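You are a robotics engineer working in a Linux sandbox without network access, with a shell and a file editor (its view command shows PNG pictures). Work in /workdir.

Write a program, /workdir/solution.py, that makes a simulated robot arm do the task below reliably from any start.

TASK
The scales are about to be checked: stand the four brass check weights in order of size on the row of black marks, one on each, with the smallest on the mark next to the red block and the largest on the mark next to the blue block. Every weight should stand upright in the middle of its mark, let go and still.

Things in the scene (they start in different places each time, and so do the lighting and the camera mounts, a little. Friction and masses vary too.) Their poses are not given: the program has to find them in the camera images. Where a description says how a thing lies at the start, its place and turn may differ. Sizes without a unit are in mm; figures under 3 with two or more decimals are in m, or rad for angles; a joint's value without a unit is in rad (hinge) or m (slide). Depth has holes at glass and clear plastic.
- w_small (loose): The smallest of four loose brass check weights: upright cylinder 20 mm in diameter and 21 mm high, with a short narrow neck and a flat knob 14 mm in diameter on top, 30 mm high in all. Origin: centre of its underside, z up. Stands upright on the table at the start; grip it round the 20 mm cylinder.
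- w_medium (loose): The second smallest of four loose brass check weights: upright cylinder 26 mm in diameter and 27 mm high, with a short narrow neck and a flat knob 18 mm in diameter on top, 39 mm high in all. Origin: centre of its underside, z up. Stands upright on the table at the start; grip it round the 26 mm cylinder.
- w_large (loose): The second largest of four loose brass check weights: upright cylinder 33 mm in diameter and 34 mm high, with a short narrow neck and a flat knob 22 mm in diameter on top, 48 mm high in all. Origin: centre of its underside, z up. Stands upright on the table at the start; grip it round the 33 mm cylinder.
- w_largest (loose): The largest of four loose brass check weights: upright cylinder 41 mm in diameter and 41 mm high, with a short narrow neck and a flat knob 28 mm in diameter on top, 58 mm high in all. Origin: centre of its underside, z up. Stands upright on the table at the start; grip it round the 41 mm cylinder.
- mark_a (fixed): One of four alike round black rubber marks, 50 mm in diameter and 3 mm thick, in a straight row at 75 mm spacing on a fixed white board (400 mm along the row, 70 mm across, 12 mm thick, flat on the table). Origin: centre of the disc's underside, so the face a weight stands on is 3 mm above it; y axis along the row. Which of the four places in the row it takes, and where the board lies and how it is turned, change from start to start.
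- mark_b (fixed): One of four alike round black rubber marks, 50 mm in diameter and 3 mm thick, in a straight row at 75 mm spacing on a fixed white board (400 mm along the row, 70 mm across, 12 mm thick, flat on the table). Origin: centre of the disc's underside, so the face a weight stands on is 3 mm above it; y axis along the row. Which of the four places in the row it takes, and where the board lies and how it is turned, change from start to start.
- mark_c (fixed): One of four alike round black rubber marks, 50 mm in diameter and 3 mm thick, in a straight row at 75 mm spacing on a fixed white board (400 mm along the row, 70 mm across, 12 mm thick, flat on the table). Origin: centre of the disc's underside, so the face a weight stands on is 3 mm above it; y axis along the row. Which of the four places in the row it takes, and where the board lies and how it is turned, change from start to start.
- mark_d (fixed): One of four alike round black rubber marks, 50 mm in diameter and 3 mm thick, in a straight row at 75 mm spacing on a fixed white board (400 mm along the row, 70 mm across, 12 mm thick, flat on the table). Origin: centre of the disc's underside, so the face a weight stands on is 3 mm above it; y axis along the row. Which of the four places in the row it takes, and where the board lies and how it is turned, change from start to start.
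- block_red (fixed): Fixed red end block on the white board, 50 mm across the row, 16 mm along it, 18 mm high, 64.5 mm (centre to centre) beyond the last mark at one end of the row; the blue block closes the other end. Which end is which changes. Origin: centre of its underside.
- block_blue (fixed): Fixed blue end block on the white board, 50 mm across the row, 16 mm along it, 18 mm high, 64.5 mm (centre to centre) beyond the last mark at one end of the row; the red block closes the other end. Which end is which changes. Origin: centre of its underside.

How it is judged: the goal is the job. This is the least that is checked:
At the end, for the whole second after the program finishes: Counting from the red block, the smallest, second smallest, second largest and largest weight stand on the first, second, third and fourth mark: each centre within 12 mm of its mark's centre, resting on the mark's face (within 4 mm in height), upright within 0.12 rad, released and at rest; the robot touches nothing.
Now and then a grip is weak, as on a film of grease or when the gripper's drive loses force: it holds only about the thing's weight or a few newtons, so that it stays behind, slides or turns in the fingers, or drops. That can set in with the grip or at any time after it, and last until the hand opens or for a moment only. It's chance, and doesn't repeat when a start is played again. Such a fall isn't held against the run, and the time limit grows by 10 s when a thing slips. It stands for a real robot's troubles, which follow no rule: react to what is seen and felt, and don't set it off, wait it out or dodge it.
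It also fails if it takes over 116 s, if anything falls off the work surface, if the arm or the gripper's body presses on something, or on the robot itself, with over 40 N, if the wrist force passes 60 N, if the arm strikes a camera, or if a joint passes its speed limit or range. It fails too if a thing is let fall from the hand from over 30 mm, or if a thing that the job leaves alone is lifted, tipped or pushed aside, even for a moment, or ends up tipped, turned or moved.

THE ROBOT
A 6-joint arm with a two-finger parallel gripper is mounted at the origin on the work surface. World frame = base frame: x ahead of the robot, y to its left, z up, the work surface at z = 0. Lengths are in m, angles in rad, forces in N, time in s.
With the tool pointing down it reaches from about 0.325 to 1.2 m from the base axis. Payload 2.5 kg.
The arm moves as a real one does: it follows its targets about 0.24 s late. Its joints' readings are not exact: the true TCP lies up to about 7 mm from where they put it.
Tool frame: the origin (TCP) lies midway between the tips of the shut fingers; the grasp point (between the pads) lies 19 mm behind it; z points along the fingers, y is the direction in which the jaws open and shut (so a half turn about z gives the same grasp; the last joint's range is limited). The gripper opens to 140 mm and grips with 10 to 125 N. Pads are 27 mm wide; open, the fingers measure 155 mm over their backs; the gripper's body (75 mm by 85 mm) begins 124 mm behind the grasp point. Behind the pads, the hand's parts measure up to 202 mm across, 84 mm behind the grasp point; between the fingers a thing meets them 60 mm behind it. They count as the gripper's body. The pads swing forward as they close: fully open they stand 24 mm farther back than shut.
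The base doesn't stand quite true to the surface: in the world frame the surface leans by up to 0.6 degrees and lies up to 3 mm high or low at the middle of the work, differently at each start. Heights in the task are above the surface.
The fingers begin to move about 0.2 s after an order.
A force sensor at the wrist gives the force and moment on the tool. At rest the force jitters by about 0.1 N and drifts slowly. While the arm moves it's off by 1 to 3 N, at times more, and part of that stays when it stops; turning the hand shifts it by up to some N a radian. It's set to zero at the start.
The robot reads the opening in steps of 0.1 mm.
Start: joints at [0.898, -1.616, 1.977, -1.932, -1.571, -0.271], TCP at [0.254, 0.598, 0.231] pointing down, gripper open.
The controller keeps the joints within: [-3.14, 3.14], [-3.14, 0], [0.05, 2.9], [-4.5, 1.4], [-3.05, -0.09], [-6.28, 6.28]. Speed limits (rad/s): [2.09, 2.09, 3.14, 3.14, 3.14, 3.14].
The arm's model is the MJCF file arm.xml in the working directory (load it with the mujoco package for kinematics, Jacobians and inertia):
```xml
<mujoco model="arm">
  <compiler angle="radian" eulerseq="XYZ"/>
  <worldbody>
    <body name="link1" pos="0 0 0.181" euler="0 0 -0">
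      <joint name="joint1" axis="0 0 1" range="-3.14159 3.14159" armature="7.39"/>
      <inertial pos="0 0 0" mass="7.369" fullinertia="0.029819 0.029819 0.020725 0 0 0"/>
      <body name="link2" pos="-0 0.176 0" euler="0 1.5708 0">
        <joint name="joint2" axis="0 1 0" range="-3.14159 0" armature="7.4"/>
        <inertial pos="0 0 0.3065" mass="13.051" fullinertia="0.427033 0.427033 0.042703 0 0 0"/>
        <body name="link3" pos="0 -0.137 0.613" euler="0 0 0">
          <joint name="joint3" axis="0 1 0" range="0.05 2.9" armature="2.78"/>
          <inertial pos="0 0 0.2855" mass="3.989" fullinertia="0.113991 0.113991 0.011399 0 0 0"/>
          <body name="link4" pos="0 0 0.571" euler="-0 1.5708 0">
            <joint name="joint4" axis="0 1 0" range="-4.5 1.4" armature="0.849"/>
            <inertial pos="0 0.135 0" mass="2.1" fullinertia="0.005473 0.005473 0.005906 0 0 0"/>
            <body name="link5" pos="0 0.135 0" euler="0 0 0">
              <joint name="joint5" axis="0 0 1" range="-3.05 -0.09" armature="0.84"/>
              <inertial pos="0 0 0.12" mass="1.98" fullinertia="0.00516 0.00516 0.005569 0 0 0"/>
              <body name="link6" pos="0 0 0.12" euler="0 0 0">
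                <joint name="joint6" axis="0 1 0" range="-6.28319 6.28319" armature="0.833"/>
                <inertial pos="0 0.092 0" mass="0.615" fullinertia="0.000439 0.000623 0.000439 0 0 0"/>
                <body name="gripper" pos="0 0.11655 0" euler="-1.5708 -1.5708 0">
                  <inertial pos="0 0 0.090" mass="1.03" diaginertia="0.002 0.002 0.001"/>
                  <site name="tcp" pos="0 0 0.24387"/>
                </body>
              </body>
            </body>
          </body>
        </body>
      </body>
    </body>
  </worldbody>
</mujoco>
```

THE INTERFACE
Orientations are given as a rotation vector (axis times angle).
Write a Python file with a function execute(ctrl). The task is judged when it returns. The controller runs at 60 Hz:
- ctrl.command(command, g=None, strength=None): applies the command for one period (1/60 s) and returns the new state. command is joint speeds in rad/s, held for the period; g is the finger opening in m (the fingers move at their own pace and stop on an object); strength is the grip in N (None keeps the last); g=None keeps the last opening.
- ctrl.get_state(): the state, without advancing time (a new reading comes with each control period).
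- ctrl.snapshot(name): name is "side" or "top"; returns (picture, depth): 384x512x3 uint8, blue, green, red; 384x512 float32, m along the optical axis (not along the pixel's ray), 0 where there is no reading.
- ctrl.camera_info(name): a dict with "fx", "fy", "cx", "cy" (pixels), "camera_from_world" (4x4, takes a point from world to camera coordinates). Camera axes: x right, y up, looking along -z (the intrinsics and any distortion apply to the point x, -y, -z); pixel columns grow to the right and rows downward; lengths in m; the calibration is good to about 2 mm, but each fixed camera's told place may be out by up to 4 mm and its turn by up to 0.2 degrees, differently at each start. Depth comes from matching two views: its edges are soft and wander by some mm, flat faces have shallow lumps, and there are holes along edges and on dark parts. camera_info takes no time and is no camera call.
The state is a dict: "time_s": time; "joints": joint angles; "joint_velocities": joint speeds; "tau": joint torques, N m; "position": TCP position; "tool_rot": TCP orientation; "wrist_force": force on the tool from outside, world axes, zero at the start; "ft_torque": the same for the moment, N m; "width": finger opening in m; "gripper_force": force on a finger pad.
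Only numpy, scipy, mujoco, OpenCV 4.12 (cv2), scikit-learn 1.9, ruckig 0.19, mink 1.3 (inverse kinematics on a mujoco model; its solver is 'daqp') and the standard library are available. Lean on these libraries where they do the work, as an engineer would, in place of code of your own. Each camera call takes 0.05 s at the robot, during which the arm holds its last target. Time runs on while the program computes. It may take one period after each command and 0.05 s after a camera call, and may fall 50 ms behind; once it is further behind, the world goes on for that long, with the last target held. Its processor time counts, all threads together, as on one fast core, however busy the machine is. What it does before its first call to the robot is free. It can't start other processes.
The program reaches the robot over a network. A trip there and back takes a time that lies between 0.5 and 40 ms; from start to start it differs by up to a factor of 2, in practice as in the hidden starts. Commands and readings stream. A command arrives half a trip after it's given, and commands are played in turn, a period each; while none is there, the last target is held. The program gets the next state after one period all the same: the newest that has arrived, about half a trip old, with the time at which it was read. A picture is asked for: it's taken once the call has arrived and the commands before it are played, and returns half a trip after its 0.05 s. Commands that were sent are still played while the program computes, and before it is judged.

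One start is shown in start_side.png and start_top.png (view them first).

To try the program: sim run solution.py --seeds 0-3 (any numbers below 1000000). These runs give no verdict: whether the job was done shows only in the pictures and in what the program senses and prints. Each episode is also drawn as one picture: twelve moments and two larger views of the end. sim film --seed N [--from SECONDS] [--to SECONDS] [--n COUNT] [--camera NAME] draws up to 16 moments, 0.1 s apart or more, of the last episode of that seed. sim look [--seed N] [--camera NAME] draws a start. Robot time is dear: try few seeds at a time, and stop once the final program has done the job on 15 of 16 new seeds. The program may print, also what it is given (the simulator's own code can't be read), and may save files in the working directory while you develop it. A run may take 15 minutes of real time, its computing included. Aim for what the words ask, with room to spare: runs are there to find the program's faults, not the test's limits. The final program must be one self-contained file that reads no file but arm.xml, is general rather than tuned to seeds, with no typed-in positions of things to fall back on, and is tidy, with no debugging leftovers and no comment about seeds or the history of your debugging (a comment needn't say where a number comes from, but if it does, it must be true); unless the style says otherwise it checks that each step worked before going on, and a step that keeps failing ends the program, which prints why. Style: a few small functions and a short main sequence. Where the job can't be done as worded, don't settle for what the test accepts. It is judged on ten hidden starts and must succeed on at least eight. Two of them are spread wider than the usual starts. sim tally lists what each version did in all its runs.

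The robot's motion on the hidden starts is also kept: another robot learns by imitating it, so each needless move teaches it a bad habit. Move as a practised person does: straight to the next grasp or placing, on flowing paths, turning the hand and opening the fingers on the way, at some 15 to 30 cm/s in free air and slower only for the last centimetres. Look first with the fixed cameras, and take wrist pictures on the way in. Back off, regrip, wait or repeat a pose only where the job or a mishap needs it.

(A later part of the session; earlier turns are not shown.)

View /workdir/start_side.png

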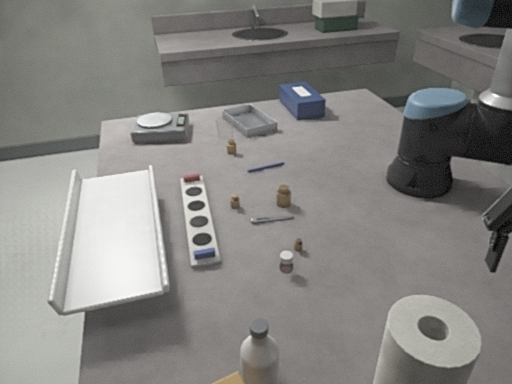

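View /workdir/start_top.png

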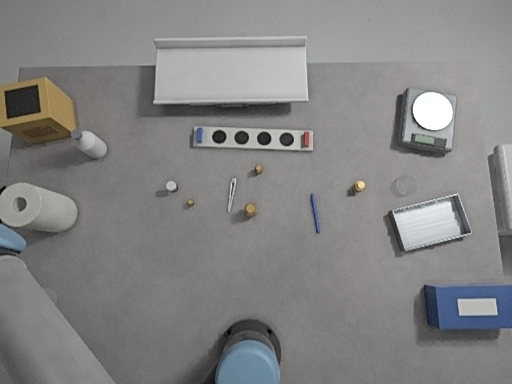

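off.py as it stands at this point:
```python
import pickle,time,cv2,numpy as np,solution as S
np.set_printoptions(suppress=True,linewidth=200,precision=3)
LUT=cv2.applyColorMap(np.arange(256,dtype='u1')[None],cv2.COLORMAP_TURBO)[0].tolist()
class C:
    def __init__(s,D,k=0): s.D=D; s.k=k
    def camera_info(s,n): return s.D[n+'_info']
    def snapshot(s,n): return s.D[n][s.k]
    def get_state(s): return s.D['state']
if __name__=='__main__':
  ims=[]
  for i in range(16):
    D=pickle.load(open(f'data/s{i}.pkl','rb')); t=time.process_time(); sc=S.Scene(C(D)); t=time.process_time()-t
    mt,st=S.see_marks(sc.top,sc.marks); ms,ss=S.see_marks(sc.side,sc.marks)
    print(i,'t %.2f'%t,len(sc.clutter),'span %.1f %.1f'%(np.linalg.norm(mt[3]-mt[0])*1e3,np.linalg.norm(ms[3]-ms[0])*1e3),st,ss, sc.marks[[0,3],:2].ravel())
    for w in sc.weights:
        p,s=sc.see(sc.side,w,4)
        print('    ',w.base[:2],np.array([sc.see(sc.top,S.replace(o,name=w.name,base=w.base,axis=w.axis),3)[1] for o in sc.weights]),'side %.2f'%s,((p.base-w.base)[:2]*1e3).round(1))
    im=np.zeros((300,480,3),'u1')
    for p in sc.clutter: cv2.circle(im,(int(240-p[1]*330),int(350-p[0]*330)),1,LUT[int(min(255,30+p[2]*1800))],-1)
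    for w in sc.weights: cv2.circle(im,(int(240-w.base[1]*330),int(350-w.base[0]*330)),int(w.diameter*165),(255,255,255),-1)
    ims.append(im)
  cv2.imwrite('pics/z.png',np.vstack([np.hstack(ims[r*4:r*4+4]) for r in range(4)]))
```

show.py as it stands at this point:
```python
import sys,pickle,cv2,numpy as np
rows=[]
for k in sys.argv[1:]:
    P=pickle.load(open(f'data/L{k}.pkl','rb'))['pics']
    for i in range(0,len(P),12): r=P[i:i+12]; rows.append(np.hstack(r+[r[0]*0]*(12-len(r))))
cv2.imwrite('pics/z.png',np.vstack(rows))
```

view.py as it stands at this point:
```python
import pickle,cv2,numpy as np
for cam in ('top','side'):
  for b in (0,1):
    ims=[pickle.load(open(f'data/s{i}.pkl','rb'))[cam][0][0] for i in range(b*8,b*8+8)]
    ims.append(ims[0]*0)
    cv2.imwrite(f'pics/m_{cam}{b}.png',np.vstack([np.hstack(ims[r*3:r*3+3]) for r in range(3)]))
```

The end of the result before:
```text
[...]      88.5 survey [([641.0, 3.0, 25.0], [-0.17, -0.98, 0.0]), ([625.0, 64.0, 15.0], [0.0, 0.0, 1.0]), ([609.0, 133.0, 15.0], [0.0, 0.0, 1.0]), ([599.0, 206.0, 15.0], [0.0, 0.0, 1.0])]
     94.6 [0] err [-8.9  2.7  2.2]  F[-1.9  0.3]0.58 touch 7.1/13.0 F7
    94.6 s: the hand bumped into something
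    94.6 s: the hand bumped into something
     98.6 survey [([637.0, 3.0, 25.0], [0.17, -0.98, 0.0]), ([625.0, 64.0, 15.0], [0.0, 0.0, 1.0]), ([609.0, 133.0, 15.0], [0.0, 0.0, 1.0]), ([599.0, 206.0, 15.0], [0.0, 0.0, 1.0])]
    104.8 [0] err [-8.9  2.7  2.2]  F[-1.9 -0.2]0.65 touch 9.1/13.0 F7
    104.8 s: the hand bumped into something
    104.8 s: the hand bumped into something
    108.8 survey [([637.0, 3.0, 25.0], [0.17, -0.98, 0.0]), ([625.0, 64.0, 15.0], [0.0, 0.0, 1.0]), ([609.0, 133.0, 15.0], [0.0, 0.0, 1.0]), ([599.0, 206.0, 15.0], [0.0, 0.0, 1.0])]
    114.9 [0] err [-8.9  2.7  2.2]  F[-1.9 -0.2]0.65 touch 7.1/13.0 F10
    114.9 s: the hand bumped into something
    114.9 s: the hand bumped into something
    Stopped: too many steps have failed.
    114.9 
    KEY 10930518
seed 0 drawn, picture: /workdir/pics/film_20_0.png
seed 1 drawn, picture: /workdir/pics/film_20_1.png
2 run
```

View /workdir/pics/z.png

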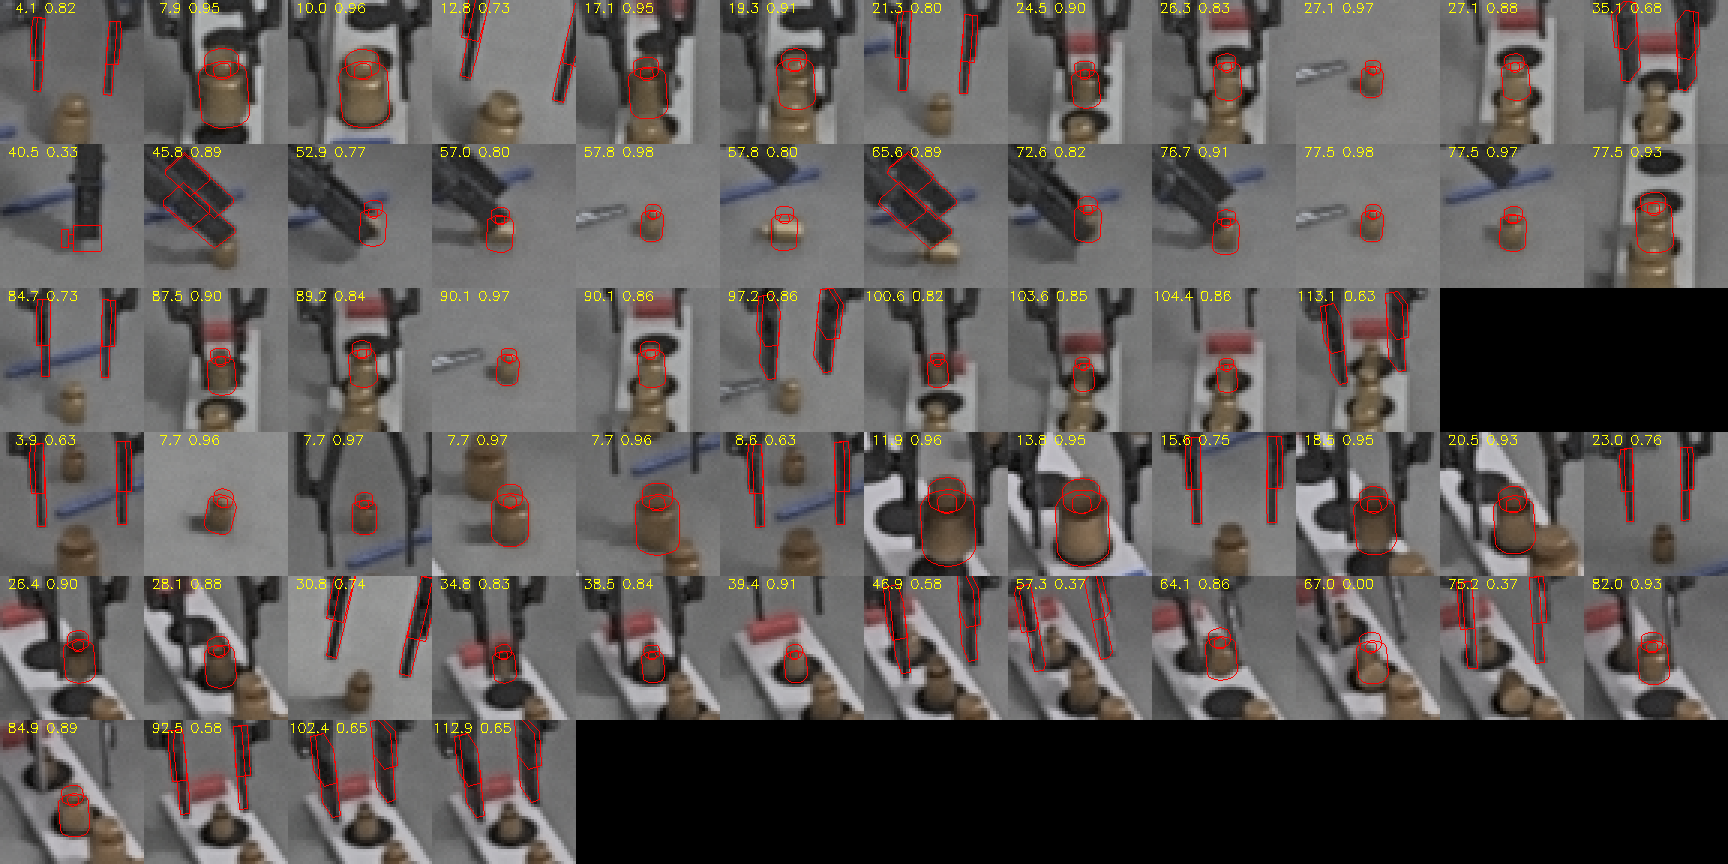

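```bash
cd /workdir; cat > tune.py <<'E'
from off import *
import glob
def feats(im):
    b,g,r=cv2.split(im); warm=(r+g)/2; d=warm-b; ok=(g-b>.25*(r-b)); s=warm+b
    return {'ratio':np.clip(d/(s+20),0,.26)*ok,'lin':np.clip(d,0,60)*ok,'lin40':np.clip(d,0,40)*ok,'blurden':np.clip(d/(cv2.GaussianBlur(s,(0,0),1.3)+20),0,.26)*ok,
      'mid':np.clip(d/(s+250),0,.12)*ok,'sqrt':np.sqrt(np.clip(d-4,0,50))*ok}
cases=[]
for k,n in(('10701479',[0,3,4]),('10930518',[0,1])):
    L=pickle.load(open(f'data/L{k}.pkl','rb'))
    for j in n:
        sv=L['surveys'][j]; cases.append(sv)
sc=S.Scene(C(pickle.load(open('data/s0.pkl','rb'))))
tiles=[]
for ci,sv in enumerate(cases):
    on=[1,2,3] if ci<2 else [0,1,2,3]
    for i,w in enumerate(sc.weights): w.base,w.axis=(sv['marks'][i] if i in on else sv['w'][i][0]),S.UP
    for cam in(sc.top,sc.side):
        cam.image,_,cam.matrix,_=sv[cam.name]; row=[]
        c=(cam.project(sv['marks'].mean(0))-([48,24] if cam.name=='top' else [24,52])).astype(int)
        crop=(lambda a:a[c[1]:c[1]+48,c[0]:c[0]+96].swapaxes(0,1)) if cam.name=='top' else (lambda a:a[c[1]:c[1]+96,c[0]:c[0]+48])
        row.append(crop(cam.image))
        for n,f in feats(cam.image).items():
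            cam.brass=f.astype('f4'); 
            if n in('ratio','lin','blurden'): row.append(np.dstack([crop(f)/crop(f).max()*255]*3))
            if ci in(0,2,3): print(ci,cam.name,'%8s'%n,*['%s %.2f'%(((p.base-w.base)[:2]*1e3).round(1),s) for w in sc.weights for p,s in [sc.see(cam,w,4)]])
        tiles.append(np.hstack(row))
cv2.imwrite('pics/z.png',cv2.resize(np.vstack([np.hstack(tiles[i*2:i*2+2]) for i in (0,2,3)]).clip(0,255).astype('u1'),None,fx=4,fy=4,interpolation=cv2.INTER_NEAREST))
res={}
for i in range(16):
    sc=S.Scene(C(pickle.load(open(f'data/s{i}.pkl','rb')))); ft,fs=feats(sc.top.image),feats(sc.side.image)
    for n in ft:
        sc.top.brass,sc.side.brass=ft[n].astype('f4'),fs[n].astype('f4')
        for w in sc.weights:
            p,s=sc.see(sc.top,w,3); p2,s2=sc.see(sc.side,p,4); res.setdefault(n,[]).append([s,s2,*(p2.base-p.base)[:2]*1e3])
for n,r in res.items(): r=np.array(r); print(n,r.mean(0),r.std(0),r.min(0))
E
OMP_NUM_THREADS=1 OPENBLAS_NUM_THREADS=1 timeout 600 python tune.py
```

View /workdir/pics/z.png

```text
0 top    ratio [0.1 0. ] 0.96 [-2.   2.1] 0.79 [-4.5  0.6] 0.88 [-2.1 -0.9] 0.95
0 top      lin [0.6 0.9] 0.99 [2.9 0.8] 0.98 [1.2 2.1] 0.98 [1.  1.2] 0.98
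0 top    lin40 [0.6 0.9] 0.99 [2.9 0.8] 0.98 [1.1 2.1] 0.99 [1.  1.2] 0.99
0 top  blurden [0.4 0.3] 0.99 [-1.2  0.9] 0.97 [-2.1  1. ] 0.99 [-0.5  0.2] 0.99
0 top      mid [0.4 0.5] 0.99 [1.4 1.1] 0.97 [-0.8  1.8] 0.98 [-0.1  0.6] 0.98
0 top     sqrt [0.6 0.9] 0.98 [2.6 0.9] 0.98 [0.8 2.1] 0.98 [0.8 1.1] 0.99
0 side    ratio [-1.2 -0.9] 0.98 [-1.1 -9.7] 0.88 [ -2.2 -11.9] 0.91 [0.1 3.7] 0.97
0 side      lin [-2.4 -2.6] 0.99 [ 0.2 -0.4] 0.98 [-0.5  0.5] 0.98 [-0.8  0.6] 0.98
0 side    lin40 [-2.4 -2.6] 0.99 [ 0.2 -0.4] 0.98 [-0.5  0.5] 0.98 [-0.8  0.6] 0.98
0 side  blurden [-1.4 -1.1] 0.98 [-0.7 -5.2] 0.95 [-0.7 -1.5] 0.96 [-0.3  1.9] 0.98
0 side      mid [-1.7 -1.6] 0.98 [-0.2 -2.4] 0.96 [-1.1 -4.1] 0.96 [-0.5  2. ] 0.98
0 side     sqrt [-2.2 -2.2] 0.99 [-0.3 -3.9] 0.97 [-1.7 -6.9] 0.98 [-0.4  2.5] 0.99
2 top    ratio [ 0.2 -3. ] 0.71 [-2.6 -0.7] 0.79 [-4.7  0.6] 0.87 [-2.1 -0.8] 0.95
2 top      lin [2.1 1. ] 0.98 [2.4 0.5] 0.98 [1.1 2.1] 0.98 [1.  1.3] 0.98
2 top    lin40 [2.1 1. ] 0.98 [2.4 0.5] 0.99 [1.1 2.1] 0.99 [1.  1.3] 0.99
2 top  blurden [-0.5  0.8] 0.91 [-1.7  0.7] 0.97 [-2.1  1.1] 0.99 [-0.6  0.3] 0.99
2 top      mid [1.6 1. ] 0.93 [0.9 0.8] 0.97 [-0.8  1.9] 0.98 [-0.2  0.6] 0.98
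2 top     sqrt [2. 1.] 0.96 [2.1 0.6] 0.98 [0.8 2.2] 0.98 [0.8 1.2] 0.99
2 side    ratio [ 0.9 11.7] 0.86 [ -1.9 -15.9] 0.85 [ -2.1 -11.4] 0.91 [0.1 3.8] 0.97
2 side      lin [1.  6.5] 0.96 [-0.5 -2. ] 0.97 [-0.4  1.3] 0.98 [-0.8  0.7] 0.98
2 side    lin40 [1.  6.5] 0.96 [-0.5 -2. ] 0.97 [-0.4  1.3] 0.98 [-0.8  0.7] 0.98
2 side  blurden [0.8 9.9] 0.95 [-0.5 -0.7] 0.94 [-0.6 -0.9] 0.96 [-0.3  1.9] 0.98
2 side      mid [1.  8.4] 0.95 [-0.8 -4.4] 0.95 [-0.9 -3. ] 0.96 [-0.5  2.1] 0.98
2 side     sqrt [0.9 6.4] 0.95 [-1.  -5.7] 0.97 [-1.5 -4.7] 0.98 [-0.4  2.4] 0.99
3 top    ratio [2.6 1.8] 0.78 [-2.1  0.9] 0.80 [-2.8 -1.5] 0.89 [-0.9 -2.3] 0.96
3 top      lin [3.9 3. ] 0.99 [ 1.3 -0.7] 0.99 [ 1.7 -0.2] 0.98 [-0.4 -2. ] 0.98
3 top    lin40 [3.9 3. ] 0.99 [ 1.3 -0.7] 0.99 [ 1.7 -0.2] 0.98 [-0.4 -2. ] 0.99
3 top  blurden [1.6 2.5] 0.96 [-1.  -0.7] 0.97 [-0.5 -1. ] 0.99 [-0.4 -2.3] 0.97
3 top      mid [3.4 2.9] 0.96 [ 0.4 -0.6] 0.97 [ 0.4 -0.6] 0.98 [-0.6 -2.2] 0.98
3 top     sqrt [4. 3.] 0.98 [ 1.1 -0.7] 0.98 [ 1.4 -0.2] 0.99 [-0.5 -2.2] 0.99
3 side    ratio [ 2.1 10.5] 0.90 [1.1 2.8] 0.89 [2.3 2.6] 0.94 [0.3 1.2] 0.96
3 side      lin [1.5 6.5] 0.96 [ 0.  -1.2] 0.95 [ 0.7 -0. ] 0.97 [-1.4 -2.3] 0.97
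3 side    lin40 [1.5 6.5] 0.96 [ 0.  -1.2] 0.95 [ 0.7 -0. ] 0.97 [-1.4 -2.3] 0.97
3 side  blurden [1.9 9.5] 0.95 [1.  2.2] 0.94 [2.  1.1] 0.96 [-0.2 -0.3] 0.97
3 side      mid [1.6 7.9] 0.95 [0.6 0.1] 0.94 [1.5 1.2] 0.96 [-0.9 -0.9] 0.97
3 side     sqrt [1.4 6.5] 0.96 [ 0.1 -1.2] 0.96 [1.  0.1] 0.98 [-1.3 -1.7] 0.99
ratio [ 0.976  0.963 -1.129 -1.279] [0.012 0.017 1.464 2.095] [ 0.918  0.87  -5.489 -5.411]
lin [ 0.981  0.945 -2.497 -3.092] [0.008 0.17  1.446 2.516] [ 0.963  0.    -6.417 -8.461]
lin40 [ 0.989  0.96  -2.552 -3.233] [0.004 0.122 1.422 2.554] [ 0.978  0.    -6.417 -8.391]
blurden [ 0.988  0.971 -1.408 -1.689] [0.004 0.012 1.424 2.072] [ 0.971  0.903 -5.378 -5.925]
mid [ 0.986  0.974 -1.912 -2.36 ] [0.005 0.014 1.407 2.247] [ 0.969  0.889 -5.921 -7.15 ]
sqrt [ 0.983  0.987 -2.488 -3.183] [0.006 0.012 1.405 2.409] [ 0.964  0.91  -6.062 -7.878]
```

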